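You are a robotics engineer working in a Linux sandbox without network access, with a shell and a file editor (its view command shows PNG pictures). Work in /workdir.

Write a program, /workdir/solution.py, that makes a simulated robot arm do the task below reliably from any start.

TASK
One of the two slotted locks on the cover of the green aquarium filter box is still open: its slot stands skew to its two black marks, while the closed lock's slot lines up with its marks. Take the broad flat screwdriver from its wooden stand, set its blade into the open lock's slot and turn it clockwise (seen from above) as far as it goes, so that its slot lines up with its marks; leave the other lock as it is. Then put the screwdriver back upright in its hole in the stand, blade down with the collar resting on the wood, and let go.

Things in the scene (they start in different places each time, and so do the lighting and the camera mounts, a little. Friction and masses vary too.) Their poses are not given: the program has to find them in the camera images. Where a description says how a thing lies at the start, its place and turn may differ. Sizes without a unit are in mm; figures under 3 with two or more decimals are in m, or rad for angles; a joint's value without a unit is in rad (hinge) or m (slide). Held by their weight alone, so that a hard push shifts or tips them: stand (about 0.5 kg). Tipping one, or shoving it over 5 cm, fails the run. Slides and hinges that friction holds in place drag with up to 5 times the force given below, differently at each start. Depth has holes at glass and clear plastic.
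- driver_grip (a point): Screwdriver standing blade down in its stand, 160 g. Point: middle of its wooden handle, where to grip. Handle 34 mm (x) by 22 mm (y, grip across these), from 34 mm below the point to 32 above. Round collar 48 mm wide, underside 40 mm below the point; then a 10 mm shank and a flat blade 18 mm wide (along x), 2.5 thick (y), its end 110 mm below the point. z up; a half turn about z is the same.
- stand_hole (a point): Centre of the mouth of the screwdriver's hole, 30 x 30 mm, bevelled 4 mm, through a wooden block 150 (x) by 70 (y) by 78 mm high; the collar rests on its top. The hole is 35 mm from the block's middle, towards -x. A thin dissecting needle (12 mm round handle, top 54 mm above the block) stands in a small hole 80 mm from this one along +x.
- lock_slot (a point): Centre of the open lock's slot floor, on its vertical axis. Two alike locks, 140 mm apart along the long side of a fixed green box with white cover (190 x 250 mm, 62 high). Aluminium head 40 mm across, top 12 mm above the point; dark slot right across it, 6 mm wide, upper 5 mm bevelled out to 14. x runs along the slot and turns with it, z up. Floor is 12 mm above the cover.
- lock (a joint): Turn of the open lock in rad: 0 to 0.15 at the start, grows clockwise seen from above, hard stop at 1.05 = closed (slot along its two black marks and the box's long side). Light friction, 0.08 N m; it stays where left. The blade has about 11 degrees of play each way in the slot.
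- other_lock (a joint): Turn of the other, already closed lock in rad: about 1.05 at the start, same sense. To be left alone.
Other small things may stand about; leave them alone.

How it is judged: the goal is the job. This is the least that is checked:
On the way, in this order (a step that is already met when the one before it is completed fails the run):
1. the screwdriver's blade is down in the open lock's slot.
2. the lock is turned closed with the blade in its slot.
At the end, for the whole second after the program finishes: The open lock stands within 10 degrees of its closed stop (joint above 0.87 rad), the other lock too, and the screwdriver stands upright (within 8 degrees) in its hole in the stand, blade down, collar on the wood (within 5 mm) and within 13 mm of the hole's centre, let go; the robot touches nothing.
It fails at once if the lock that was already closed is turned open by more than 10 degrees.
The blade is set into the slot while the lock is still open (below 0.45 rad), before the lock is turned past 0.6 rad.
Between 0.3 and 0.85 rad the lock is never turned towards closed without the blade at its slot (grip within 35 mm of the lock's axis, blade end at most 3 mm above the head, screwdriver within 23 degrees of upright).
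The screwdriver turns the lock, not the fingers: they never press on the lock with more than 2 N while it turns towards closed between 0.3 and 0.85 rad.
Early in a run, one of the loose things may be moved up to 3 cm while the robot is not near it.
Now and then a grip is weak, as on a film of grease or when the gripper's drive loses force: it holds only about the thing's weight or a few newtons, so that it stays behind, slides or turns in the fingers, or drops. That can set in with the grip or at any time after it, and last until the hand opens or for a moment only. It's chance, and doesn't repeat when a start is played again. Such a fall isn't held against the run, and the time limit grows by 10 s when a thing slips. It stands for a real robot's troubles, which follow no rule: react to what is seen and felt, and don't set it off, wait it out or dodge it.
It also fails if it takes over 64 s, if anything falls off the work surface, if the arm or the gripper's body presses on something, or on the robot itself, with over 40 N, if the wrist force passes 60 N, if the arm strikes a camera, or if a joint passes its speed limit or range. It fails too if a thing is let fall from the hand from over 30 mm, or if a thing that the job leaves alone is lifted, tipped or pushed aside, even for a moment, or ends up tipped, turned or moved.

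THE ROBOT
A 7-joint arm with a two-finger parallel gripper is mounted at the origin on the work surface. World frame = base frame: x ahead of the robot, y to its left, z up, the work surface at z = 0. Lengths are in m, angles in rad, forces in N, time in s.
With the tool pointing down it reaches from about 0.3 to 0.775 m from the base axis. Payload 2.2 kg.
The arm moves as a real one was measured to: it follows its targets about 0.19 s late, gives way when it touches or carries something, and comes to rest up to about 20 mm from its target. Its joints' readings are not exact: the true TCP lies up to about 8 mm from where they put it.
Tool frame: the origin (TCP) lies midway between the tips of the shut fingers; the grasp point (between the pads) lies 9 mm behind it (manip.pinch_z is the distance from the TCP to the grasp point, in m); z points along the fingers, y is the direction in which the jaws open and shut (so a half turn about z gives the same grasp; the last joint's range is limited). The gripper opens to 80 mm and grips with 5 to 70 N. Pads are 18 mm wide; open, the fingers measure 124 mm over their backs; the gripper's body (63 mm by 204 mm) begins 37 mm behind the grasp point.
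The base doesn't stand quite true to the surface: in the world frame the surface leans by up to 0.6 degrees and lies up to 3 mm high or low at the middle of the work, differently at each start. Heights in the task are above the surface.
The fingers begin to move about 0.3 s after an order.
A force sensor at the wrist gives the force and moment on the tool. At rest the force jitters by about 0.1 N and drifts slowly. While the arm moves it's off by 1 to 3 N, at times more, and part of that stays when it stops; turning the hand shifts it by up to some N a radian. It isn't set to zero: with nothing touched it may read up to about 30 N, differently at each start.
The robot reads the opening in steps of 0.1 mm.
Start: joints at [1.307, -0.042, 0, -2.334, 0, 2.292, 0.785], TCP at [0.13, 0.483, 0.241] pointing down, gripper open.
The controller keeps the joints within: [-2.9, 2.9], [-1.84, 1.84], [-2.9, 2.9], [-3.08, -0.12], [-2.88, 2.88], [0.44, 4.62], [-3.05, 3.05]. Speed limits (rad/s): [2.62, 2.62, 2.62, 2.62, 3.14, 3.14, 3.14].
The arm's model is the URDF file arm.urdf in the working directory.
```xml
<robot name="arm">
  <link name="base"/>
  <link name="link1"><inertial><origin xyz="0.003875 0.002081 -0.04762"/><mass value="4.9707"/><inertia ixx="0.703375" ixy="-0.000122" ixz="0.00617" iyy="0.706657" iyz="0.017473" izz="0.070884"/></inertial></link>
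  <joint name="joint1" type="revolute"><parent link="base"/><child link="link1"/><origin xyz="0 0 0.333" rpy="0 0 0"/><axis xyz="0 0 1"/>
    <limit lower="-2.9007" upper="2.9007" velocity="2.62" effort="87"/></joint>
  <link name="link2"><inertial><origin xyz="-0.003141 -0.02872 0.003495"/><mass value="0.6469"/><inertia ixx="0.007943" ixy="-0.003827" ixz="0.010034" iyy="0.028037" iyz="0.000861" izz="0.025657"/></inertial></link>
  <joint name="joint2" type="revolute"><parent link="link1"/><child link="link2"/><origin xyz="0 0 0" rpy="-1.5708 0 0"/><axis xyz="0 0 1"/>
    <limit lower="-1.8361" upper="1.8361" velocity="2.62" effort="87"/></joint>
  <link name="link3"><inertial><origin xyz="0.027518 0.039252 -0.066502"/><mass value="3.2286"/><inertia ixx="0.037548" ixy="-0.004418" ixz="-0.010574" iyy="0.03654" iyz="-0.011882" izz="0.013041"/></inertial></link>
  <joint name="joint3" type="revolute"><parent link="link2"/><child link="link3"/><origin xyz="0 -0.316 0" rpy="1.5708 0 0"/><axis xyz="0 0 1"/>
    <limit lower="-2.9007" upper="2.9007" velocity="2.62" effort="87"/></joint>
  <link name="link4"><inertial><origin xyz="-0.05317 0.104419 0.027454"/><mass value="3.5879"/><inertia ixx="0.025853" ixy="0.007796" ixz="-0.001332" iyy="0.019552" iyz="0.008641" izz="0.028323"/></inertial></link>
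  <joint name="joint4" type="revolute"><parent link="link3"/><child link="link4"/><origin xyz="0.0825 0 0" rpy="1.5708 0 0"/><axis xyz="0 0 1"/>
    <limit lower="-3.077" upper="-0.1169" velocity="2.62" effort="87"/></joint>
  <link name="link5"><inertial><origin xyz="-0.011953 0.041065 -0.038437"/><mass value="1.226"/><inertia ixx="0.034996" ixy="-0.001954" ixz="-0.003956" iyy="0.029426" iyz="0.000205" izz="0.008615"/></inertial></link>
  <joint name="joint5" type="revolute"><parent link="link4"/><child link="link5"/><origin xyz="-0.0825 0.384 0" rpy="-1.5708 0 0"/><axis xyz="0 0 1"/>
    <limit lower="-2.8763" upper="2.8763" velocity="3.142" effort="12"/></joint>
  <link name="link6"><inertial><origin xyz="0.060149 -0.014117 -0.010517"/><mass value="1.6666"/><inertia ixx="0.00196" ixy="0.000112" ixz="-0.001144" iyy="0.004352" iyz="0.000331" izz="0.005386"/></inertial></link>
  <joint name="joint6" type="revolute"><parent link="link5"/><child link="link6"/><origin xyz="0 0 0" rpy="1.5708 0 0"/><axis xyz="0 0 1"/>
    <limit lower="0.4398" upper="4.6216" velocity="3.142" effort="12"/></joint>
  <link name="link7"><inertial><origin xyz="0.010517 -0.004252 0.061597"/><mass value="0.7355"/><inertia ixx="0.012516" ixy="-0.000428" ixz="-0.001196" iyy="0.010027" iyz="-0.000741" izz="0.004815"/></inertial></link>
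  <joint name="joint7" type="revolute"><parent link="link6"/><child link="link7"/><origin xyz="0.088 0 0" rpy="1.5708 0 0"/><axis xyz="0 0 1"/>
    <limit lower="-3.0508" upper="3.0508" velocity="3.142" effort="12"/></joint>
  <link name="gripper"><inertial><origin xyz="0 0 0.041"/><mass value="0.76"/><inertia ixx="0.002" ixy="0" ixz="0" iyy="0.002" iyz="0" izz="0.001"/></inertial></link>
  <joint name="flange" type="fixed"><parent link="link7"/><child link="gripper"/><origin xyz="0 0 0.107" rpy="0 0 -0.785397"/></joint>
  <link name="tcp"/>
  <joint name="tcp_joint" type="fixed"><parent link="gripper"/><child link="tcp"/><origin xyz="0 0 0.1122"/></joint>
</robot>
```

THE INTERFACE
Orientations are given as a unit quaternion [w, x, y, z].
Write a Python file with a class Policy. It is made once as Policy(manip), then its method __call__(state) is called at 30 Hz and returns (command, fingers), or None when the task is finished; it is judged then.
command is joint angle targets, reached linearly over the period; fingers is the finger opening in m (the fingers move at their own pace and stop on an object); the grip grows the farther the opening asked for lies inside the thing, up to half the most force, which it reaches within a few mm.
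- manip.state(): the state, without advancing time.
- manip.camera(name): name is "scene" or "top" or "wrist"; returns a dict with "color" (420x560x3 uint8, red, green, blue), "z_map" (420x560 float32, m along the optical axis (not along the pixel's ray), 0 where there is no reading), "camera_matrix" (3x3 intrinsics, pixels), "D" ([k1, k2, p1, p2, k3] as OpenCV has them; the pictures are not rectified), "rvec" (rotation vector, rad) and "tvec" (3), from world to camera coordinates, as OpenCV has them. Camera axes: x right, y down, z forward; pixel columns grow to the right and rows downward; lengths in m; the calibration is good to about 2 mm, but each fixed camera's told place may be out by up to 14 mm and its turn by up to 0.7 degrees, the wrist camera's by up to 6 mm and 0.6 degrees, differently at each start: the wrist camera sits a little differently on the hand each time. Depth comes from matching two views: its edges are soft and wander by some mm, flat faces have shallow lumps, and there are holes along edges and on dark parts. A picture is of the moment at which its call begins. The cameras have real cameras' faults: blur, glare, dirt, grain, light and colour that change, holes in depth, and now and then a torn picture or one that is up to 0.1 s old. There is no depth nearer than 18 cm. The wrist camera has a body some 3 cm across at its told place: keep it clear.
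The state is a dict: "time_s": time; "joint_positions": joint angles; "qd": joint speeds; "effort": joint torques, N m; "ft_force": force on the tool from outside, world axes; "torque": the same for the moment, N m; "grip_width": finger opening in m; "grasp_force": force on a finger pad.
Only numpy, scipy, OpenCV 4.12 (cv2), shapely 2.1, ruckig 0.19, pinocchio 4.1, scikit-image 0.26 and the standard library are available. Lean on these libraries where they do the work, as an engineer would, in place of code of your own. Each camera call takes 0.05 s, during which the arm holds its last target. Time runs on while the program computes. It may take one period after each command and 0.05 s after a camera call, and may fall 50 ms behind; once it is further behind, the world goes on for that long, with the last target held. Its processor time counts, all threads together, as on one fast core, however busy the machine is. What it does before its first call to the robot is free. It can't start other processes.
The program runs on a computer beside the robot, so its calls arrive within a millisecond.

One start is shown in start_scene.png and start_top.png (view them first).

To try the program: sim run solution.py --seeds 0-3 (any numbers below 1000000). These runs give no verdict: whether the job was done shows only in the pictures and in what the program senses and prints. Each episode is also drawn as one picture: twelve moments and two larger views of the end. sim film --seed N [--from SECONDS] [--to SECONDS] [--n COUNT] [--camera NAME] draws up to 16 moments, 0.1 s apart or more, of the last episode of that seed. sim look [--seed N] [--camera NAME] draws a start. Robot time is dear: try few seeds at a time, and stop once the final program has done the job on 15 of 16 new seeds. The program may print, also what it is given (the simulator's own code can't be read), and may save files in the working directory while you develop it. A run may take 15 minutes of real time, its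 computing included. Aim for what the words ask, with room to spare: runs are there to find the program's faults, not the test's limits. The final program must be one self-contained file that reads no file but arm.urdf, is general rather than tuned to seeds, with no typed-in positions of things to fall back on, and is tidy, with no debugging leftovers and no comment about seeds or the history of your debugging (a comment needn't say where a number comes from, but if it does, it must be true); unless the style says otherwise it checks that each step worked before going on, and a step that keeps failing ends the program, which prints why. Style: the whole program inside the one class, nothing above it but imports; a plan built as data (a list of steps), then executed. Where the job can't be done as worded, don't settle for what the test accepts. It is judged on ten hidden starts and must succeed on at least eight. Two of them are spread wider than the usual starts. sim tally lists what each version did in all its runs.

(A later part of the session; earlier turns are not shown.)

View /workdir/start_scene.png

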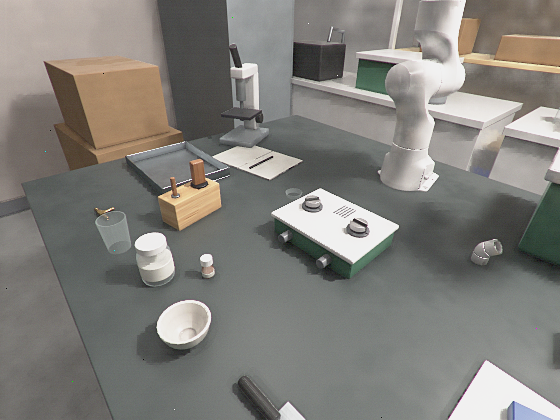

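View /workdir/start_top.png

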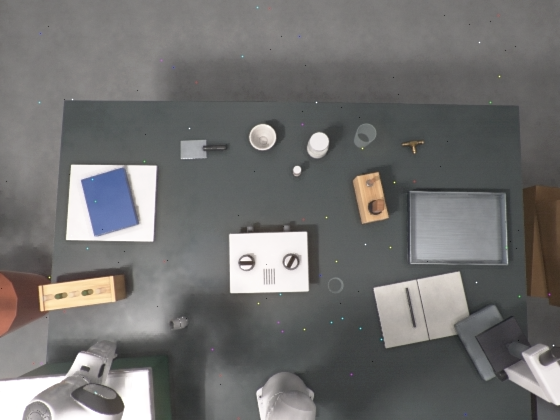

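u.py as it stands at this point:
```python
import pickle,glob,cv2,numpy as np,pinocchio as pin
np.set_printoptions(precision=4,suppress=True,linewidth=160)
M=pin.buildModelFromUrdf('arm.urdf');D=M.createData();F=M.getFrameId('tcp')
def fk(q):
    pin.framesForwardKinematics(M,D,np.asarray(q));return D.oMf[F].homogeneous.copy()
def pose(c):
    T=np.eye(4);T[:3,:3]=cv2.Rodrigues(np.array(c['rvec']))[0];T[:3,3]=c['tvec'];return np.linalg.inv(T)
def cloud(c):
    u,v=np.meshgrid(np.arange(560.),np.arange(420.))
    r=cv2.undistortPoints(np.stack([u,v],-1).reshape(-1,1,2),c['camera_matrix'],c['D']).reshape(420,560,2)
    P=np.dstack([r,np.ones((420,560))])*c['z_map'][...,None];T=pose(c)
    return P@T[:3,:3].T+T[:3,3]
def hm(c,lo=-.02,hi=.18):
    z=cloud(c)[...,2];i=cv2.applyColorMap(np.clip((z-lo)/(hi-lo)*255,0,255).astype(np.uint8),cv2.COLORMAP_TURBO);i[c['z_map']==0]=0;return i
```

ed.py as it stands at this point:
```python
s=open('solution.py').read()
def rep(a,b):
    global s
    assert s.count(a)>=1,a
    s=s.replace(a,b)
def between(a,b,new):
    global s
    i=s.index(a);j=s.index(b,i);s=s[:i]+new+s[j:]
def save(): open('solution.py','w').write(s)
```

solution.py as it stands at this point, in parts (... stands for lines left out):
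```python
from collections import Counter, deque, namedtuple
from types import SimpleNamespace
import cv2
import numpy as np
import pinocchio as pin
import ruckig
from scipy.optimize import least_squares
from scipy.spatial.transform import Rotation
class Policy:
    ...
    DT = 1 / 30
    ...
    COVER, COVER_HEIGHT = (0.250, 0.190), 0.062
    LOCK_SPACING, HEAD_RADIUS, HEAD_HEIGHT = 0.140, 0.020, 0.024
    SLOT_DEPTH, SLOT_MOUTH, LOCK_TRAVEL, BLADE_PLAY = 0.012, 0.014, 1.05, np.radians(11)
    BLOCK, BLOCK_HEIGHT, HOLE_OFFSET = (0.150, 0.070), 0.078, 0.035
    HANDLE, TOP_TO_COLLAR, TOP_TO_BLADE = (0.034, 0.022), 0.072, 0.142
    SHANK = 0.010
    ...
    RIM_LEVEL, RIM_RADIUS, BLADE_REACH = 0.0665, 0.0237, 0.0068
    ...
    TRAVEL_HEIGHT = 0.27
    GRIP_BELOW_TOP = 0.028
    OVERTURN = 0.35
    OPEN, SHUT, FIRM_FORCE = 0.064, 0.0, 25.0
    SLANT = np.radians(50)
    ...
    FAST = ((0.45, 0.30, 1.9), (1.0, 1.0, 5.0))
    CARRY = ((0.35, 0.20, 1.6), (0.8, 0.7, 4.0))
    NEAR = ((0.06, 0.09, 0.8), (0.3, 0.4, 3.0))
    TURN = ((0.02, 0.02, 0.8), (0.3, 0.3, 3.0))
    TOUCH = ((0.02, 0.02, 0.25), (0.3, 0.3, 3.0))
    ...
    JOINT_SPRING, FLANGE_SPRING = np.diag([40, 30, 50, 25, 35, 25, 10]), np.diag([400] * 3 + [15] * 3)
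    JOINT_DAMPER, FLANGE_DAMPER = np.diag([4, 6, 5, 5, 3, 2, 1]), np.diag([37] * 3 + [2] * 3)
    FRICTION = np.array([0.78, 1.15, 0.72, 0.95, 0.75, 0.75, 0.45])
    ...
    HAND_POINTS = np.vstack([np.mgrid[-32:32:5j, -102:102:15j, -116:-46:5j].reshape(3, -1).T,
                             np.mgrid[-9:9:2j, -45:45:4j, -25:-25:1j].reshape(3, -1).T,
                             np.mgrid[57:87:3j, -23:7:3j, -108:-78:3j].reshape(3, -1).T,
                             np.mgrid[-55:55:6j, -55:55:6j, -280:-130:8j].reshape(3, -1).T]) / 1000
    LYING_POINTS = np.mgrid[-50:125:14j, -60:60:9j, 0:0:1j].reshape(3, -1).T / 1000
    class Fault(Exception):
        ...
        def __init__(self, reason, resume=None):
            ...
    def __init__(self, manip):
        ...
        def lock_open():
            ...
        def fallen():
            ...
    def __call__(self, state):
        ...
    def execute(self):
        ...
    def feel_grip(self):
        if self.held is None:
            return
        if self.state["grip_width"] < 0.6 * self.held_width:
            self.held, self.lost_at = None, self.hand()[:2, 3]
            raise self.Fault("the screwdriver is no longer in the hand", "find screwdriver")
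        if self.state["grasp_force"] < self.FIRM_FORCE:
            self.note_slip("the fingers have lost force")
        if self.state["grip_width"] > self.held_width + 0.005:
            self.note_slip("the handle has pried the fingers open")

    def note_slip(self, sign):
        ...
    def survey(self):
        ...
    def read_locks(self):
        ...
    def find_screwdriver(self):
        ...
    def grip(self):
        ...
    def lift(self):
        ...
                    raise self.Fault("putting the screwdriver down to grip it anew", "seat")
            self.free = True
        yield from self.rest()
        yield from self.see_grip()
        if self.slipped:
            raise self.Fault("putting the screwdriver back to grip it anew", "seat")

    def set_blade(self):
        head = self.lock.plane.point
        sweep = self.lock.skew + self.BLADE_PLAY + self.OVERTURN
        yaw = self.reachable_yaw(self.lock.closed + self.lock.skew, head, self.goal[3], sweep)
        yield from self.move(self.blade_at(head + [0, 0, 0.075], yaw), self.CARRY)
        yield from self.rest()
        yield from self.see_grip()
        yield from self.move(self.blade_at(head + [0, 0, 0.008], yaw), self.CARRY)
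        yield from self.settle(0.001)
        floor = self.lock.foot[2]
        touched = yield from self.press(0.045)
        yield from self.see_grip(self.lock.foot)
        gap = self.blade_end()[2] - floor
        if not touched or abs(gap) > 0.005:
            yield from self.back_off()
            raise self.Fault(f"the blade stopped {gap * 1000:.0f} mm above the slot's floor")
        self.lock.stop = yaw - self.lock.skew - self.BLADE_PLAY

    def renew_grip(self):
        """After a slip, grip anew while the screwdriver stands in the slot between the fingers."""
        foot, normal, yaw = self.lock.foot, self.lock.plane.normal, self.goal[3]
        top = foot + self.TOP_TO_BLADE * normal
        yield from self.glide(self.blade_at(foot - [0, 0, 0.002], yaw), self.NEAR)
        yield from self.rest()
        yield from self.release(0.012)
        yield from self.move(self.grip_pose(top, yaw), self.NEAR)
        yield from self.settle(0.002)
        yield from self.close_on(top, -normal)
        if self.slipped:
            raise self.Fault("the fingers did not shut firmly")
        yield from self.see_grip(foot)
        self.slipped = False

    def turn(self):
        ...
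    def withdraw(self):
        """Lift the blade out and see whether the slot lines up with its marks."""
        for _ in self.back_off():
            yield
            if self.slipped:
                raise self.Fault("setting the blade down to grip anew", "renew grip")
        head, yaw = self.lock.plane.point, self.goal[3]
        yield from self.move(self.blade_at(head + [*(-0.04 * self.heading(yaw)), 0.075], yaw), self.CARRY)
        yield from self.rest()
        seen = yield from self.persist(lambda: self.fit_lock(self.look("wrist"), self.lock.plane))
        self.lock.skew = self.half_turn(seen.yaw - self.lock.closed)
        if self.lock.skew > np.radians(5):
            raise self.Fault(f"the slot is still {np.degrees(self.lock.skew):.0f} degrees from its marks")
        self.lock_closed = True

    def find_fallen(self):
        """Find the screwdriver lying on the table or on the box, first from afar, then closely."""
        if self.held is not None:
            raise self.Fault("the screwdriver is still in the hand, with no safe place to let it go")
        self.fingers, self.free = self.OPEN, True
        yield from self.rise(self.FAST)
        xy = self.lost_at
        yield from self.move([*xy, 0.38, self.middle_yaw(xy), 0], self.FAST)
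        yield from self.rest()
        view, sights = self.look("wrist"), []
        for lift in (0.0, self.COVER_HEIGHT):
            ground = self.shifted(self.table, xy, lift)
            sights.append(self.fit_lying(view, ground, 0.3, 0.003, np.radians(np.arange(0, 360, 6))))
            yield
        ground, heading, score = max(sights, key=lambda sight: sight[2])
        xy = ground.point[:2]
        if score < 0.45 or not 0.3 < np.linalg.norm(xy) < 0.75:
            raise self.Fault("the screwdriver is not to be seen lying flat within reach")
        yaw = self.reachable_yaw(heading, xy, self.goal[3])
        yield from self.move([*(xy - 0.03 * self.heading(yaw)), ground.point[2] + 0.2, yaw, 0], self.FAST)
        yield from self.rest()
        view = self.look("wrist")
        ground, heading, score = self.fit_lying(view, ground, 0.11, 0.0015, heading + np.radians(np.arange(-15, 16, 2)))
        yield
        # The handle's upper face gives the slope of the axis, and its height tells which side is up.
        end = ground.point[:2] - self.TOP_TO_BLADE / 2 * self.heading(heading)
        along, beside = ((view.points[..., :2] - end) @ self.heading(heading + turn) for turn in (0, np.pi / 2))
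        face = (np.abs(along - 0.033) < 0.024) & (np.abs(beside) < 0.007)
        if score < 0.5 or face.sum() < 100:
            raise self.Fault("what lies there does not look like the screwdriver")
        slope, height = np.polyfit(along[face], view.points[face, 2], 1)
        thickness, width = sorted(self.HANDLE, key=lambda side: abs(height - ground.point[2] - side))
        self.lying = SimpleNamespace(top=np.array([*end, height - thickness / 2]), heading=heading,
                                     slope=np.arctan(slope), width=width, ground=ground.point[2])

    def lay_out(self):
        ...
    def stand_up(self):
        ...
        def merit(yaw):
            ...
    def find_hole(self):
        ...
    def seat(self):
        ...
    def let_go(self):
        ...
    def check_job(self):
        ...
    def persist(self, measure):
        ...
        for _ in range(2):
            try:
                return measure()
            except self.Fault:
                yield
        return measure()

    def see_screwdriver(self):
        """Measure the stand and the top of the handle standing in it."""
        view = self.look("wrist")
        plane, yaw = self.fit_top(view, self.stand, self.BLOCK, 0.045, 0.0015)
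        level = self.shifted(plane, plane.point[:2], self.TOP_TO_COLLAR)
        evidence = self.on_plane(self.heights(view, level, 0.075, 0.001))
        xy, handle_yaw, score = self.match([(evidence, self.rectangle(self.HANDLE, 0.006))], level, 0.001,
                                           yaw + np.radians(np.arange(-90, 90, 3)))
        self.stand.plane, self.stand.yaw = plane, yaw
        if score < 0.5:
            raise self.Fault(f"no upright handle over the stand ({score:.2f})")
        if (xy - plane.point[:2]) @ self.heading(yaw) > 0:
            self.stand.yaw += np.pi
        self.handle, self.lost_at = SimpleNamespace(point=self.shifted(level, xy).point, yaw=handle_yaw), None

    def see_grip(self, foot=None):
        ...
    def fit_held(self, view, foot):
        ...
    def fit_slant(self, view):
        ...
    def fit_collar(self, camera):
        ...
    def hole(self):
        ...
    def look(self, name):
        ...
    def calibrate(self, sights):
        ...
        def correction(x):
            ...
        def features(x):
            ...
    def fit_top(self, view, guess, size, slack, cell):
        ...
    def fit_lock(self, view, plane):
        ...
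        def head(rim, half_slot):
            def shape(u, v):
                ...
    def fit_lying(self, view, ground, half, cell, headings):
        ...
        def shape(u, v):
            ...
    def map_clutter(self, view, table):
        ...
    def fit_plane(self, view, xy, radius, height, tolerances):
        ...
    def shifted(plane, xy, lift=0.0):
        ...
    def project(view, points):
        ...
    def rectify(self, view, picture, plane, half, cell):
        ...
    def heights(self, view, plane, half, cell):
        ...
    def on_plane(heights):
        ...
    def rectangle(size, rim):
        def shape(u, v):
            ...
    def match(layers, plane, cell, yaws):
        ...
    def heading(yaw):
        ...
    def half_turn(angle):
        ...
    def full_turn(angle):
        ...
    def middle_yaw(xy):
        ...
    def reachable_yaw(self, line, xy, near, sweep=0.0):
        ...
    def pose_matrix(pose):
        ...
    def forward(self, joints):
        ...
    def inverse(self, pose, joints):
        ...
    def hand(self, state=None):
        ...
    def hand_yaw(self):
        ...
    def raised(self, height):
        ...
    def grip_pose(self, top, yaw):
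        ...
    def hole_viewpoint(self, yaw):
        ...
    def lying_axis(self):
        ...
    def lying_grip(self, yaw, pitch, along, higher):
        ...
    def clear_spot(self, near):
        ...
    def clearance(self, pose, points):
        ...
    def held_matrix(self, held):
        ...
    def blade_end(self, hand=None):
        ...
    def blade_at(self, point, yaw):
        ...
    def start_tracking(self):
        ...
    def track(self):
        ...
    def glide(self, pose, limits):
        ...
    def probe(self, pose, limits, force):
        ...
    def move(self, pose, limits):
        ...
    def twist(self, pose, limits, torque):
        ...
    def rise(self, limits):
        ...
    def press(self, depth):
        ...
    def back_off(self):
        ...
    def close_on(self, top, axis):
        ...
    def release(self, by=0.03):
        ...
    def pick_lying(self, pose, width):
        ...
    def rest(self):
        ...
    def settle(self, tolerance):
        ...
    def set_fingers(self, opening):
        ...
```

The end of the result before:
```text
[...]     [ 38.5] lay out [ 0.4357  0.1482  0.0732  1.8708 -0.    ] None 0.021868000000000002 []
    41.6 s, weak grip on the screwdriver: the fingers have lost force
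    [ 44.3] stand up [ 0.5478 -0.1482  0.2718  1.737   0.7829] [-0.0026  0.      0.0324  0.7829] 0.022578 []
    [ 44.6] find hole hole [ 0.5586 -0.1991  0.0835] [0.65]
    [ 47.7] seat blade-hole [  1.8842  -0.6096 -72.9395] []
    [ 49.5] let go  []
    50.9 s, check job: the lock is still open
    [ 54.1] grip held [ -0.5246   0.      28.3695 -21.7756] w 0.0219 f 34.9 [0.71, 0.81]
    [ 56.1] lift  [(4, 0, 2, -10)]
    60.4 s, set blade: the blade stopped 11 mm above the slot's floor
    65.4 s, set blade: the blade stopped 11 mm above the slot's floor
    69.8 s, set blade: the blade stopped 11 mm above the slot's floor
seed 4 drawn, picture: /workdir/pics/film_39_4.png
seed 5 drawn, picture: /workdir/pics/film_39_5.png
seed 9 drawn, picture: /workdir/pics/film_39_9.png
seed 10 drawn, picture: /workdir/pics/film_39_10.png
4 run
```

```bash
cd /workdir; cat > hv.py <<'E'
from u import *
import solution
from types import SimpleNamespace as NS
for f in sorted(glob.glob('d/run_*')):
    log,pics=pickle.load(open(f,'rb'));T=np.array([l['time_s'] for l in log])
    class Mp:
        pinch_z=.0088;seq=[]
        def camera(s,n): s.p=s.seq.pop(0); return s.p['image']
        def state(s): return log[min(np.searchsorted(T,s.p['t']-1e-6),len(log)-1)]
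    m=Mp();p=solution.Policy(m);p.state=log[0];p.start_tracking()
    def no(*a):
        yield
    p.move=p.rest=no;m.seq=pics[:3]
    for a in(p.survey,p.read_locks):
        for _ in a():pass
    for x in pics:
        if x['step']=='set blade' and x['hand'][2,3]>.24:
            m.seq=[x];v=p.look('wrist');r=p.fit_lock(v,p.lock.plane);d=v.hand[:2,:2].T@(r.point-p.lock.plane.point)[:2]
            print(f,'%.1f'%x['t'],(d*1e3).round(1),'%.1f'%np.degrees(p.half_turn(r.yaw-p.lock.closed)-p.lock.skew))
E
python3 hv.py
```

```text
d/run_10075.pkl 15.1 [1.9 0.3] 0.2
d/run_1021.pkl 14.8 [-1.7 -1.4] 0.5
d/run_11679.pkl 14.9 [1.4 1.3] 0.4
d/run_1639.pkl 52.1 [-0.8 -0.7] 0.3
d/run_2501.pkl 53.5 [0.6 1. ] -0.8
d/run_3017.pkl 14.7 [-0.2 -0.8] 0.3
d/run_4314.pkl 14.7 [-0.8 -1. ] -0.5
d/run_5011.pkl 15.7 [-1.5 -1.1] 0.2
d/run_5011.pkl 57.9 [-1.6 -1.3] -57.3
d/run_5011.pkl 61.4 [-1.5 -1.4] -57.8
d/run_580.pkl 15.7 [0.6 1.2] -0.8
d/run_6008.pkl 60.5 [-1.2 -1. ] 0.4
d/run_694.pkl 14.9 [-0.1  1.2] -0.0
d/run_7119.pkl 15.5 [0.3 1.4] -0.0
```

```bash
cd /workdir; python3 - <<'E'
from ed import *
between("    def set_blade(self):","    def renew_grip",'''    def set_blade(self):
        lock = self.lock
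        sweep = lock.skew + self.BLADE_PLAY + self.OVERTURN
        yaw = self.reachable_yaw(lock.closed + lock.skew, lock.foot, self.goal[3], sweep)
        yield from self.move(self.blade_at(lock.plane.point + [0, 0, 0.075], yaw), self.CARRY)
        yield from self.rest()
        yield from self.persist(self.see_lock)
        if self.lock_closed:
            return
        yield from self.see_grip()
        yaw += self.half_turn(lock.closed + lock.skew - yaw)
        yield from self.move(self.blade_at(lock.plane.point + [0, 0, 0.006], yaw), self.CARRY)
        yield from self.settle(0.0015)
        touched = yield from self.press(0.045)
        yield from self.see_grip(lock.foot)
        gap = self.blade_end()[2] - lock.foot[2]
        if not touched or abs(gap) > 0.006:
            yield from self.back_off()
            raise self.Fault(f"the blade stopped {gap * 1000:.0f} mm above the slot's floor")
        lock.stop = yaw - lock.skew - self.BLADE_PLAY

''')
between("        seen = yield from self.persist(lambda","    def find_fallen",'''        yield from self.persist(self.see_lock)
        if not self.lock_closed:
            raise self.Fault(f"the slot is still {np.degrees(self.lock.skew):.0f} degrees from its marks")

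''')
rep("    def see_screwdriver(self):",'''    def see_lock(self):
        """Measure the slot's skew anew, and refine where the lock is."""
        lock = self.lock
        seen = self.fit_lock(self.look("wrist"), lock.plane)
        lock.plane.point = (lock.plane.point + seen.point) / 2
        lock.foot = lock.plane.point - self.SLOT_DEPTH * lock.plane.normal
        lock.skew = self.half_turn(seen.yaw - lock.closed)
        self.lock_closed = abs(lock.skew) < np.radians(5)

    def see_screwdriver(self):''')
rep('''            raise self.Fault("the screwdriver is no longer in the hand", "find screwdriver")''','''            over_hole = np.linalg.norm(self.lost_at - self.hole()[:2]) < 0.1
            raise self.Fault("the screwdriver is no longer in the hand",
                             "find screwdriver" if over_hole else "find fallen")''')
rep("yaw = self.reachable_yaw(heading, xy, self.goal[3])","yaw = self.reachable_yaw(heading, xy, self.goal[3] + self.full_turn(heading - self.goal[3]))")
save()
E
cat solution.py; awk 'length>120' solution.py
```

```text
from collections import Counter, deque, namedtuple
from types import SimpleNamespace

import cv2
import numpy as np
import pinocchio as pin
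import ruckig
from scipy.optimize import least_squares
from scipy.spatial.transform import Rotation


class Policy:
    """Closes the filter box's open lock with the screwdriver and puts the screwdriver back.

    A hand pose is [x, y, z, yaw, pitch] of the TCP, fingers down at pitch 0. Steps are generators that
    yield once per control period and raise Fault when their check fails.
    """

    DT = 1 / 30

    # Sizes from the task, in m and rad.
    COVER, COVER_HEIGHT = (0.250, 0.190), 0.062
    LOCK_SPACING, HEAD_RADIUS, HEAD_HEIGHT = 0.140, 0.020, 0.024
    SLOT_DEPTH, SLOT_MOUTH, LOCK_TRAVEL, BLADE_PLAY = 0.012, 0.014, 1.05, np.radians(11)
    BLOCK, BLOCK_HEIGHT, HOLE_OFFSET = (0.150, 0.070), 0.078, 0.035
    HANDLE, TOP_TO_COLLAR, TOP_TO_BLADE = (0.034, 0.022), 0.072, 0.142
    SHANK = 0.010
    # The collar's rim and the blade's half width as they appear in the wrist camera's depth.
    RIM_LEVEL, RIM_RADIUS, BLADE_REACH = 0.0665, 0.0237, 0.0068

    # Choices for the motion.
    TRAVEL_HEIGHT = 0.27
    GRIP_BELOW_TOP = 0.028
    OVERTURN = 0.35
    OPEN, SHUT, FIRM_FORCE = 0.064, 0.0, 25.0
    SLANT = np.radians(50)
    # Speed and acceleration limits, each as (across, up and down, turning).
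    FAST = ((0.45, 0.30, 1.9), (1.0, 1.0, 5.0))
    CARRY = ((0.35, 0.20, 1.6), (0.8, 0.7, 4.0))
    NEAR = ((0.06, 0.09, 0.8), (0.3, 0.4, 3.0))
    TURN = ((0.02, 0.02, 0.8), (0.3, 0.3, 3.0))
    TOUCH = ((0.02, 0.02, 0.25), (0.3, 0.3, 3.0))

    # The arm as fitted to its torque readings: springs and dampers at the joints and at the
    # flange pull it towards its targets, against dry friction.
    JOINT_SPRING, FLANGE_SPRING = np.diag([40, 30, 50, 25, 35, 25, 10]), np.diag([400] * 3 + [15] * 3)
    JOINT_DAMPER, FLANGE_DAMPER = np.diag([4, 6, 5, 5, 3, 2, 1]), np.diag([37] * 3 + [2] * 3)
    FRICTION = np.array([0.78, 1.15, 0.72, 0.95, 0.75, 0.75, 0.45])

    # Points in the hand's frame: on the gripper's body, the fingers, the camera and the wrist; and on
    # the patch of table taken up by the fingers and a lying screwdriver.
    HAND_POINTS = np.vstack([np.mgrid[-32:32:5j, -102:102:15j, -116:-46:5j].reshape(3, -1).T,
                             np.mgrid[-9:9:2j, -45:45:4j, -25:-25:1j].reshape(3, -1).T,
                             np.mgrid[57:87:3j, -23:7:3j, -108:-78:3j].reshape(3, -1).T,
                             np.mgrid[-55:55:6j, -55:55:6j, -280:-130:8j].reshape(3, -1).T]) / 1000
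    LYING_POINTS = np.mgrid[-50:125:14j, -60:60:9j, 0:0:1j].reshape(3, -1).T / 1000

    class Fault(Exception):
        """A step's check failed; `resume` names the step to go on from, if not the plan's."""

        def __init__(self, reason, resume=None):
            super().__init__(reason)
            self.resume = resume

    def __init__(self, manip):
        cv2.setNumThreads(1)
        self.manip = manip
        self.model = pin.buildModelFromUrdf("arm.urdf")
        self.data = self.model.createData()
        self.tcp, self.flange = self.model.getFrameId("tcp"), self.model.getFrameId("gripper")
        self.rays = {}
        self.program = None
        self.held, self.held_width, self.slipped = None, 0.0, False
        self.lock_closed, self.lost_at = False, None

        def lock_open():
            return not self.lock_closed

        def fallen():
            return self.lost_at is not None

        Step = namedtuple("Step", "name action fallback tries needed", defaults=[lambda: True])
        self.plan = [
            Step("survey", self.survey, "survey", 4),
            Step("read locks", self.read_locks, "read locks", 3),
            Step("find screwdriver", self.find_screwdriver, "find screwdriver", 4),
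            Step("grip", self.grip, "find screwdriver", 4),
            Step("lift", self.lift, "find hole", 5),
            Step("set blade", self.set_blade, "set blade", 4, lock_open),
            Step("renew grip", self.renew_grip, "renew grip", 3, lambda: lock_open() and self.slipped),
            Step("turn", self.turn, "renew grip", 4, lock_open),
            Step("withdraw", self.withdraw, "set blade", 4, lock_open),
            Step("find fallen", self.find_fallen, "find fallen", 2, fallen),
            Step("lay out", self.lay_out, "find fallen", 3, fallen),
            Step("stand up", self.stand_up, "find fallen", 3, fallen),
            Step("find hole", self.find_hole, "find hole", 3),
            Step("seat", self.seat, "find hole", 4),
            Step("let go", self.let_go, "let go", 2),
            Step("check job", self.check_job, "find screwdriver", 5),
        ]

    # ---------------------------------------------------------------- execution

    def __call__(self, state):
        self.state = state
        if self.program is None:
            self.start_tracking()
            self.program = self.execute()
        try:
            next(self.program)
        except StopIteration:
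            return None
        return self.track(), self.fingers

    def execute(self):
        """Run the plan; after a fault go on from the step's fallback, until it has used its tries."""
        names = [step.name for step in self.plan]
        faults = Counter()
        index = 0
        while index < len(self.plan):
            step = self.plan[index]
            index += 1
            if not step.needed():
                continue
            try:
                for _ in step.action():
                    yield
                    self.feel_grip()
                    if np.abs(self.history[0] - self.state["joint_positions"]).max() > 0.3:
                        print(f"Giving up in '{step.name}': the arm does not follow its targets.")
                        return
            except self.Fault as fault:
                faults[step.name] += 1
                print(f"{self.state['time_s']:.1f} s, {step.name}: {fault}")
                if faults[step.name] >= step.tries:
                    print(f"Giving up: '{step.name}' failed {step.tries} times.")
                    return
                index = names.index(fault.resume or step.fallback)
                yield
        print("Done: the lock is closed and the screwdriver is back in its stand.")

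    def feel_grip(self):
        if self.held is None:
            return
        if self.state["grip_width"] < 0.6 * self.held_width:
            self.held, self.lost_at = None, self.hand()[:2, 3]
            over_hole = np.linalg.norm(self.lost_at - self.hole()[:2]) < 0.1
            raise self.Fault("the screwdriver is no longer in the hand",
                             "find screwdriver" if over_hole else "find fallen")
        if self.state["grasp_force"] < self.FIRM_FORCE:
            self.note_slip("the fingers have lost force")
        if self.state["grip_width"] > self.held_width + 0.005:
            self.note_slip("the handle has pried the fingers open")

    def note_slip(self, sign):
        if not self.slipped:
            print(f"{self.state['time_s']:.1f} s, weak grip on the screwdriver: {sign}")
        self.slipped = True

    # ---------------------------------------------------------------- steps

    def survey(self):
        """Find the box and the stand roughly, in the top camera's depth."""
        view = self.look("top")
        middle = np.array([0.53, 0.0])
        table = self.fit_plane(view, middle, 0.4, 0.0, (0.04, 0.015, 0.008))
        found = []
        for size, height, above in ((self.COVER, self.COVER_HEIGHT, 0.035),
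                                    (self.BLOCK, self.BLOCK_HEIGHT, 0.085)):
            plane = self.shifted(table, middle, height)
            heights = self.heights(view, plane, 0.6, 0.005)
            evidence = ((heights > -0.014) & (heights < above)) - 0.5 * np.isfinite(heights)
            evidence[np.isnan(heights)] = 0
            xy, yaw, score = self.match([(2 * evidence, self.rectangle(size, 0.02))], plane, 0.005,
                                        np.radians(np.arange(0, 180, 5)))
            if score < 0.45:
                raise self.Fault(f"no {size[0]} x {size[1]} m top in the top camera ({score:.2f})")
            found.append(SimpleNamespace(plane=self.shifted(plane, xy), yaw=yaw))
            yield
        self.box, self.stand = found
        self.clutter = self.map_clutter(view, table)

    def read_locks(self):
        """See both locks with the hand turned two ways, calibrate the wrist camera from the
        difference, and pick the open lock."""
        xy = self.box.plane.point[:2]
        if np.linalg.norm(self.goal[:2] - xy) > 0.1:
            yield from self.move(self.raised(0.05), self.FAST)
        sights = []
        for side in (1, -1):
            yaw = self.middle_yaw(xy) + side * np.pi / 2
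            yield from self.move([*xy, self.TRAVEL_HEIGHT - 0.02, yaw, 0], self.FAST)
            yield from self.rest()
            view = self.look("wrist")
            plane, yaw = self.fit_top(view, self.box, self.COVER, 0.02, 0.002)
            yield
            locks = []
            for end in (-1, 1):
                guess = plane.point[:2] + end * self.LOCK_SPACING / 2 * self.heading(yaw)
                locks.append(self.fit_lock(view, self.shifted(plane, guess, self.HEAD_HEIGHT)))
                yield
            sights.append((view, plane.normal, locks))
        heads, normal = self.calibrate(sights)
        span = heads[1] - heads[0]
        if abs(np.linalg.norm(span) - self.LOCK_SPACING) > 0.006:
            raise self.Fault(f"the locks seem {np.linalg.norm(span):.3f} m apart")
        closed = np.arctan2(span[1], span[0])
        skews = np.array([[self.half_turn(lock.yaw - closed) for lock in locks] for _, _, locks in sights])
        which = np.argmax(np.abs(skews).sum(axis=0))
        if np.abs(skews[:, 1 - which]).max() > 0.25 or np.abs(skews[:, which] - 0.97).max() > 0.25:
            raise self.Fault(f"not one open and one closed slot: skews {skews.round(2).tolist()}")
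        self.lock = SimpleNamespace(plane=SimpleNamespace(point=heads[which], normal=normal),
                                    foot=heads[which] - self.SLOT_DEPTH * normal,
                                    closed=closed, skew=skews[:, which].mean())
        self.table = self.shifted(self.lock.plane, xy, -self.HEAD_HEIGHT - self.COVER_HEIGHT)
        top_camera_error = heads.mean(axis=0)[:2] - xy
        self.clutter.corner += top_camera_error
        self.stand.plane = self.shifted(self.table, self.stand.plane.point[:2] + top_camera_error, self.BLOCK_HEIGHT)

    def find_screwdriver(self):
        self.fingers, self.free = self.OPEN, True
        yield from self.rise(self.FAST)
        xy = self.stand.plane.point[:2]
        yaw = self.reachable_yaw(self.stand.yaw, xy, self.goal[3])
        yield from self.move([*(xy - 0.015 * self.heading(yaw)), self.TRAVEL_HEIGHT, yaw, 0], self.FAST)
        yield from self.rest()
        try:
            yield from self.persist(self.see_screwdriver)
        except self.Fault as fault:
            raise self.Fault(fault, None if self.lost_at is None else "find fallen")

    def grip(self):
        top = self.handle.point
        yaw = self.reachable_yaw(self.handle.yaw, top, self.goal[3])
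        yield from self.move([*top[:2], top[2] + 0.025, yaw, 0], self.CARRY)
        yield from self.settle(0.003)
        yield from self.move(self.grip_pose(top, yaw), self.NEAR)
        yield from self.settle(0.0015)
        self.free = False
        yield from self.close_on(top, -self.stand.plane.normal)
        if self.slipped or abs(self.held_width - self.HANDLE[1]) > 0.004:
            yield from self.release()
            raise self.Fault("the fingers did not shut firmly on the handle's flats")

    def lift(self):
        for height, limits in ((self.goal[2] + 0.03, self.NEAR), (self.TRAVEL_HEIGHT, self.CARRY)):
            for _ in self.move(self.raised(height - self.goal[2]), limits):
                yield
                if self.slipped and self.blade_end()[2] < self.hole()[2] - 0.01:
                    raise self.Fault("putting the screwdriver down to grip it anew", "seat")
            self.free = True
        yield from self.rest()
        yield from self.see_grip()
        if self.slipped:
            raise self.Fault("putting the screwdriver back to grip it anew", "seat")

    def set_blade(self):
        lock = self.lock
        sweep = lock.skew + self.BLADE_PLAY + self.OVERTURN
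        yaw = self.reachable_yaw(lock.closed + lock.skew, lock.foot, self.goal[3], sweep)
        yield from self.move(self.blade_at(lock.plane.point + [0, 0, 0.075], yaw), self.CARRY)
        yield from self.rest()
        yield from self.persist(self.see_lock)
        if self.lock_closed:
            return
        yield from self.see_grip()
        yaw += self.half_turn(lock.closed + lock.skew - yaw)
        yield from self.move(self.blade_at(lock.plane.point + [0, 0, 0.006], yaw), self.CARRY)
        yield from self.settle(0.0015)
        touched = yield from self.press(0.045)
        yield from self.see_grip(lock.foot)
        gap = self.blade_end()[2] - lock.foot[2]
        if not touched or abs(gap) > 0.006:
            yield from self.back_off()
            raise self.Fault(f"the blade stopped {gap * 1000:.0f} mm above the slot's floor")
        lock.stop = yaw - lock.skew - self.BLADE_PLAY

    def renew_grip(self):
        """After a slip, grip anew while the screwdriver stands in the slot between the fingers."""
        foot, normal, yaw = self.lock.foot, self.lock.plane.normal, self.goal[3]
        top = foot + self.TOP_TO_BLADE * normal
        yield from self.glide(self.blade_at(foot - [0, 0, 0.002], yaw), self.NEAR)
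        yield from self.rest()
        yield from self.release(0.012)
        yield from self.move(self.grip_pose(top, yaw), self.NEAR)
        yield from self.settle(0.002)
        yield from self.close_on(top, -normal)
        if self.slipped:
            raise self.Fault("the fingers did not shut firmly")
        yield from self.see_grip(foot)
        self.slipped = False

    def turn(self):
        """Turn clockwise, the last part slowly until the stop is felt, then take the load off."""
        end = self.blade_end(self.pose_matrix(self.goal))
        if self.goal[3] > self.lock.stop:
            yield from self.twist(self.blade_at(end, self.lock.stop), self.TURN, 0.7)
            yield from self.rest()
        if not self.slipped:
            yield from self.twist(self.blade_at(end, self.lock.stop - self.OVERTURN), self.TOUCH, 0.2)
        yield from self.glide(self.blade_at(end, self.hand_yaw() + 1.3 * self.BLADE_PLAY), self.TURN)
        yield from self.rest()
        yield from self.see_grip(self.lock.foot)
        if self.slipped:
            raise self.Fault("the grip gave way")

    def withdraw(self):
        """Lift the blade out and see whether the slot lines up with its marks."""
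        for _ in self.back_off():
< truncated lines 310-718 >
... around it, within which the rest should be -1.
        """
        count = int(np.ceil(max(reach for _, (_, reach) in layers) / cell))
        x, y = np.mgrid[-count:count + 1, -count:count + 1].astype(np.float32) * cell
        maps = [cv2.GaussianBlur(evidence.astype(np.float32), (0, 0), 1.0) for evidence, _ in layers]
        scores = []
        for yaw in yaws:
            c, s = float(np.cos(yaw)), float(np.sin(yaw))
            total = 0
            for evidence, (_, (shape, _)) in zip(maps, layers):
                inner, outer = (np.clip(0.5 - d / cell, 0, 1) for d in shape(c * x + s * y, c * y - s * x))
                kernel = inner / inner.sum() - (outer - inner) / (outer - inner).sum()
                total = total + cv2.matchTemplate(evidence, kernel.astype(np.float32), cv2.TM_CCORR)
            scores.append(total / (2 * len(layers)))
        scores = np.array(scores)
        best = np.unravel_index(scores.argmax(), scores.shape)
        peak = np.array(best, float)
        for axis in range(3):
            if 0 < best[axis] < scores.shape[axis] - 1:
                line = scores[best[:axis] + (slice(best[axis] - 1, best[axis] + 2),) + best[axis + 1:]]
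                peak[axis] += (line[2] - line[0]) / (2 * (2 * line[1] - line[0] - line[2]) + 1e-9)
        xy = plane.point[:2] + (peak[1:] - (np.array(scores.shape[1:]) - 1) / 2) * cell
        return xy, np.interp(peak[0], np.arange(len(yaws)), yaws), scores[best]

    # ---------------------------------------------------------------- geometry

    @staticmethod
    def heading(yaw):
        return np.array([np.cos(yaw), np.sin(yaw)])

    @staticmethod
    def half_turn(angle):
        """The angle between two lines, in [-pi/2, pi/2)."""
        return (angle + np.pi / 2) % np.pi - np.pi / 2

    @staticmethod
    def full_turn(angle):
        return (angle + np.pi) % (2 * np.pi) - np.pi

    @staticmethod
    def middle_yaw(xy):
        """The hand's yaw over `xy` with the last joint in the middle of its range."""
        return np.arctan2(xy[1], xy[0]) + np.pi / 4

    def reachable_yaw(self, line, xy, near, sweep=0.0):
        """The yaw along `line` closest to `near` from which the hand can turn `sweep` clockwise."""
        middle = self.middle_yaw(xy)
        yaws = middle + self.half_turn(line - middle) + np.pi * np.array([-1, 0, 1])
        return min((yaw for yaw in yaws if sweep - 2.75 < yaw - middle < 2.75), key=lambda yaw: abs(yaw - near))

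    @staticmethod
    def pose_matrix(pose):
        matrix = np.eye(4)
        matrix[:3, :3] = Rotation.from_euler("ZYX", [pose[3], pose[4], np.pi]).as_matrix()
        matrix[:3, 3] = pose[:3]
        return matrix

    def forward(self, joints):
        pin.framesForwardKinematics(self.model, self.data, np.asarray(joints, float))
        return self.data.oMf[self.tcp].homogeneous.copy()

    def inverse(self, pose, joints):
        """Joints for the pose, near the given ones and with the third left as it is."""
        target, joints, used = self.pose_matrix(pose), joints.copy(), [0, 1, 3, 4, 5, 6]
        for _ in range(10):
            now = self.forward(joints)
            error = np.r_[target[:3, 3] - now[:3, 3], pin.log3(target[:3, :3] @ now[:3, :3].T)]
            if np.abs(error).max() < 1e-6:
                break
            jacobian = pin.computeFrameJacobian(self.model, self.data, joints, self.tcp,
                                                pin.LOCAL_WORLD_ALIGNED)[:, used]
            joints[used] += np.linalg.solve(jacobian.T @ jacobian + 1e-4 * np.eye(6), jacobian.T @ error)
        return joints

    def hand(self, state=None):
        return self.forward((state or self.state)["joint_positions"])

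    def hand_yaw(self):
        jaws = self.hand()[:, 1]
        return self.goal[3] + self.half_turn(np.arctan2(jaws[0], -jaws[1]) - self.goal[3])

    def raised(self, height):
        return self.goal + [0, 0, height, 0, 0]

    def grip_pose(self, top, yaw):
        return np.array([*top[:2], top[2] - self.GRIP_BELOW_TOP - self.manip.pinch_z, yaw, 0])

    def hole_viewpoint(self, yaw):
        """A hand pose from which the camera sees the hole past the held screwdriver."""
        ahead = 0.08 * np.tan(self.held[3]) - 0.015
        return self.blade_at(self.hole() + [*(ahead * self.heading(yaw)), 0.085], yaw)

    def lying_axis(self):
        slope = self.lying.slope
        return np.array([*(np.cos(slope) * self.heading(self.lying.heading)), np.sin(slope)])

    def lying_grip(self, yaw, pitch, along, higher):
        """The hand pose with the pads on the lying handle, `along` from its top and `higher` than its axis."""
        pose = np.array([0, 0, 0, yaw + self.half_turn(self.lying.heading - yaw), pitch])
        pads = self.lying.top + along * self.lying_axis() + [0, 0, higher]
        pose[:3] = pads + self.manip.pinch_z * self.pose_matrix(pose)[:3, 2]
        return pose

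    def clear_spot(self, near):
        """The nearest slanted hand pose on the table with room for it and the lying screwdriver."""
        spots = [np.array([*(radius * self.heading(bearing)), 0, bearing + np.pi / 2, -self.SLANT])
                 for radius in np.arange(0.38, 0.67, 0.02) for bearing in np.arange(-0.8, 0.8, 0.05)]
        for spot in sorted(spots, key=lambda spot: np.linalg.norm(spot[:2] - near)):
            spot[2] = self.shifted(self.table, spot[:2]).point[2] + 0.01
            if min(self.clearance([*spot[:4], 0], self.LYING_POINTS), self.clearance(spot, self.HAND_POINTS)) > 0:
                return spot
        raise self.Fault("there is no clear place on the table")

    def clearance(self, pose, points):
        """How far points of the hand's frame stay above the things on the table, at the least."""
        matrix = self.pose_matrix(pose)
        points = points @ matrix[:3, :3].T + matrix[:3, 3]
        cells = np.round((points[:, :2] - self.clutter.corner) / self.clutter.cell).astype(int)
        below = self.clutter.heights[tuple(np.clip(cells, 0, len(self.clutter.heights) - 1).T)]
        return np.min((points - self.table.point) @ self.table.normal - below)

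    def held_matrix(self, held):
        """The screwdriver in the hand's frame, from [x, y, top above the pads, pivot about y]. Its
        own frame has the origin on the handle's top and z towards the blade."""
        matrix = np.eye(4)
        matrix[:3, :3] = Rotation.from_rotvec([0, held[3], 0]).as_matrix()
        matrix[:3, 3] = matrix[:3, :3] @ [held[0], held[1], -held[2]] - [0, 0, self.manip.pinch_z]
        return matrix

    def blade_end(self, hand=None):
        hand = self.hand() if hand is None else hand
        return (hand @ self.held_matrix(self.held) @ [0, 0, self.TOP_TO_BLADE, 1])[:3]

    def blade_at(self, point, yaw):
        """The hand pose that holds the screwdriver upright with the blade's end at the point."""
        pose = np.array([0, 0, 0, yaw, self.held[3]])
        pose[:3] = point - self.blade_end(self.pose_matrix(pose))
        return pose

    # ---------------------------------------------------------------- motion

    def start_tracking(self):
        hand = self.hand()
        self.goal = np.array([*hand[:3, 3], np.arctan2(hand[1, 0], hand[0, 0]), 0])
        self.joints = np.array(self.state["joint_positions"], float)
        self.history = deque([self.joints] * 5, maxlen=5)
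        self.trim, self.push = np.zeros(7), np.zeros(7)
        self.fingers, self.free, self.mount_fix = self.state["grip_width"], True, np.eye(4)

    def track(self):
        """Joint targets that lead the goal pose by the torques the motion needs; while the hand
        is free of contact, a trim integrates away what error is left."""
        self.joints = self.inverse(self.goal, self.joints)
        self.history.append(self.joints)
        past = np.array(self.history)
        speed = (past[-1] - past[-2]) / self.DT
        acceleration = np.clip((past[-1] - 2 * past[-2] + past[-3]) / self.DT ** 2, -6, 6)
        jacobian = pin.computeFrameJacobian(self.model, self.data, self.joints, self.flange, pin.LOCAL_WORLD_ALIGNED)
        spring = self.JOINT_SPRING + jacobian.T @ self.FLANGE_SPRING @ jacobian
        damper = self.JOINT_DAMPER + jacobian.T @ self.FLANGE_DAMPER @ jacobian
        error = (past[-5] - self.state["joint_positions"]) * self.free / (1 + (np.abs(speed).max() / 0.4) ** 2)
        self.trim = np.clip(self.trim + 1.5 * spring @ error * self.DT, -4, 4)
        self.push = np.clip(self.push + (speed + 2.0 * error) * self.DT / 0.002, -1, 1)
        torque = (damper @ speed + pin.crba(self.model, self.data, self.joints) @ acceleration
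                  + 0.8 * self.FRICTION * self.push + self.trim)
        return np.clip(past[-2] + np.linalg.solve(spring, torque) + 0.3 * error,
                       self.model.lowerPositionLimit + 0.03, self.model.upperPositionLimit - 0.03)

    def glide(self, pose, limits):
        """Lead the goal to the pose along a straight line."""
        request = ruckig.InputParameter(5)
        request.current_position, request.target_position = list(self.goal), list(pose)
        speed, acceleration = np.array(limits)[:, [0, 0, 1, 2, 2]]
        request.max_velocity, request.max_acceleration, request.max_jerk = speed, acceleration, 6 * acceleration
        request.synchronization = ruckig.Synchronization.Phase
        path = ruckig.Trajectory(5)
        ruckig.Ruckig(5).calculate(request, path)
        time, pace = 0.0, 1.0
        while time < path.duration:
            time = min(time + pace * self.DT, path.duration)
            self.goal = np.array(path.at_time(time)[0])
            yield
            # Ease off wherever the line asks too much speed of a joint.
            share = np.max(np.abs(self.history[-1] - self.history[-2]) / self.DT / self.model.velocityLimit)
            pace = min(1.0, pace * np.clip(0.75 / max(share, 0.01), 0.5, 1.1))

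    def probe(self, pose, limits, force):
        """Move to the pose; stop and return True if the wrist force changes by `force` on the way.
        The change is taken over half a second, as the sensor's zero wanders."""
        recent, felt = deque([self.state["ft_force"]], maxlen=15), 0
        for _ in self.glide(pose, limits):
            yield
            felt = felt + 1 if np.linalg.norm(self.state["ft_force"] - recent[0]) > force else 0
            recent.append(self.state["ft_force"])
            if felt >= 2:
                self.goal[:3] = self.hand()[:3, 3]
                return True
        return False

    def move(self, pose, limits):
        """Move to the pose, through what should be free space."""
        if (yield from self.probe(pose, limits, 10.0)):
            yield from self.back_off()
            raise self.Fault("the hand or the screwdriver ran into something")

    def twist(self, pose, limits, torque):
        """Turn to the pose, unless the torque about z grows by `torque` or the grip gives way."""
        zero, felt = self.state["torque"][2], 0
        for _ in self.glide(pose, limits):
            yield
            felt = felt + 1 if self.state["torque"][2] - zero > torque else 0
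            if felt >= 2 or self.slipped:
                return

    def rise(self, limits):
        yield from self.move(self.raised(max(0, self.TRAVEL_HEIGHT - self.goal[2])), limits)

    def press(self, depth):
        """Sink slowly by up to `depth`; True once something holds the screwdriver up, and then stay
        lightly pressed on that."""
        zero, lowest, touched = self.state["ft_force"][2], self.goal[2] - depth, False
        while not touched and self.goal[2] > lowest:
            self.goal[2] -= self.TOUCH[0][1] * self.DT
            yield
            load, lag = self.state["ft_force"][2] - zero, self.hand()[2, 3] - self.goal[2]
            self.free = self.free and load < 2.0 and lag < 0.0055
            touched = load > 5.0 or (load > 2.0 and lag > 0.009)
        self.free = False
        yield from self.glide(self.raised(max(0, self.hand()[2, 3] - 0.004 - self.goal[2])), self.TOUCH)
        yield from self.rest()
        return touched

    def back_off(self):
        yield from self.glide(self.raised(self.hand()[2, 3] - self.goal[2] + 0.025), self.NEAR)
        self.free = True

    def close_on(self, top, axis):
        """Shut the fingers on the screwdriver, given its handle's top and the direction of its blade."""
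        self.free = False
        yield from self.set_fingers(self.SHUT)
        if self.state["grip_width"] < self.SHANK / 2:
            raise self.Fault("the fingers shut on nothing", "find screwdriver")
        hand = self.hand()
        pivot = np.arctan2(hand[:3, 0] @ axis, hand[:3, 2] @ axis)
        x, _, z = Rotation.from_euler("y", -pivot).apply((top - hand[:3, 3]) @ hand[:3, :3] + [0, 0, self.manip.pinch_z])
        self.held, self.held_width = np.array([x, 0.0, -z, pivot]), self.state["grip_width"]
        self.slipped = self.state["grasp_force"] < self.FIRM_FORCE

    def release(self, by=0.03):
        self.held = None
        yield from self.set_fingers(self.state["grip_width"] + by)
        if self.state["grip_width"] < self.fingers - 0.005:
            raise self.Fault("the fingers did not open")
        self.free = True

    def pick_lying(self, pose, width):
        self.fingers = width + 0.018
        yield from self.move(pose + [0, 0, 0.055, 0, 0], self.CARRY)
        yield from self.settle(0.003)
        yield from self.probe(pose, self.NEAR, 5.0)
        yield from self.settle(0.002)
        if self.goal[2] - pose[2] > 0.005:
            raise self.Fault("something is in the hand's way")
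        yield from self.close_on(self.lying.top, self.lying_axis())
        if self.slipped:
            yield from self.release()
            raise self.Fault("the fingers did not shut firmly")
        self.free = True

    def rest(self):
        """Wait for the arm to stand still."""
        still = 0
        for tick in range(30):
            yield
            still = still + 1 if np.abs(self.state["qd"]).max() < 0.025 else 0
            if tick >= 4 and still >= 3:
                return

    def settle(self, tolerance):
        """Wait, for a limited time, until the hand and a point below it are where they should be."""
        probes = np.array([[0, 0, 0, 1], [0, 0, 0.1, 1]]).T
        good = 0
        for _ in range(45):
            yield
            error = np.linalg.norm((self.hand() - self.pose_matrix(self.goal)) @ probes, axis=0).max()
            good = good + 1 if error < tolerance else 0
            if good >= 3:
                return

    def set_fingers(self, opening):
        self.fingers = opening
        widths = deque(maxlen=4)
        for tick in range(45):
            yield
            widths.append(self.state["grip_width"])
            if tick > 14 and np.ptp(widths) < 0.0003:
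                return
        x, _, z = Rotation.from_euler("y", -pivot).apply((top - hand[:3, 3]) @ hand[:3, :3] + [0, 0, self.manip.pinch_z])
```

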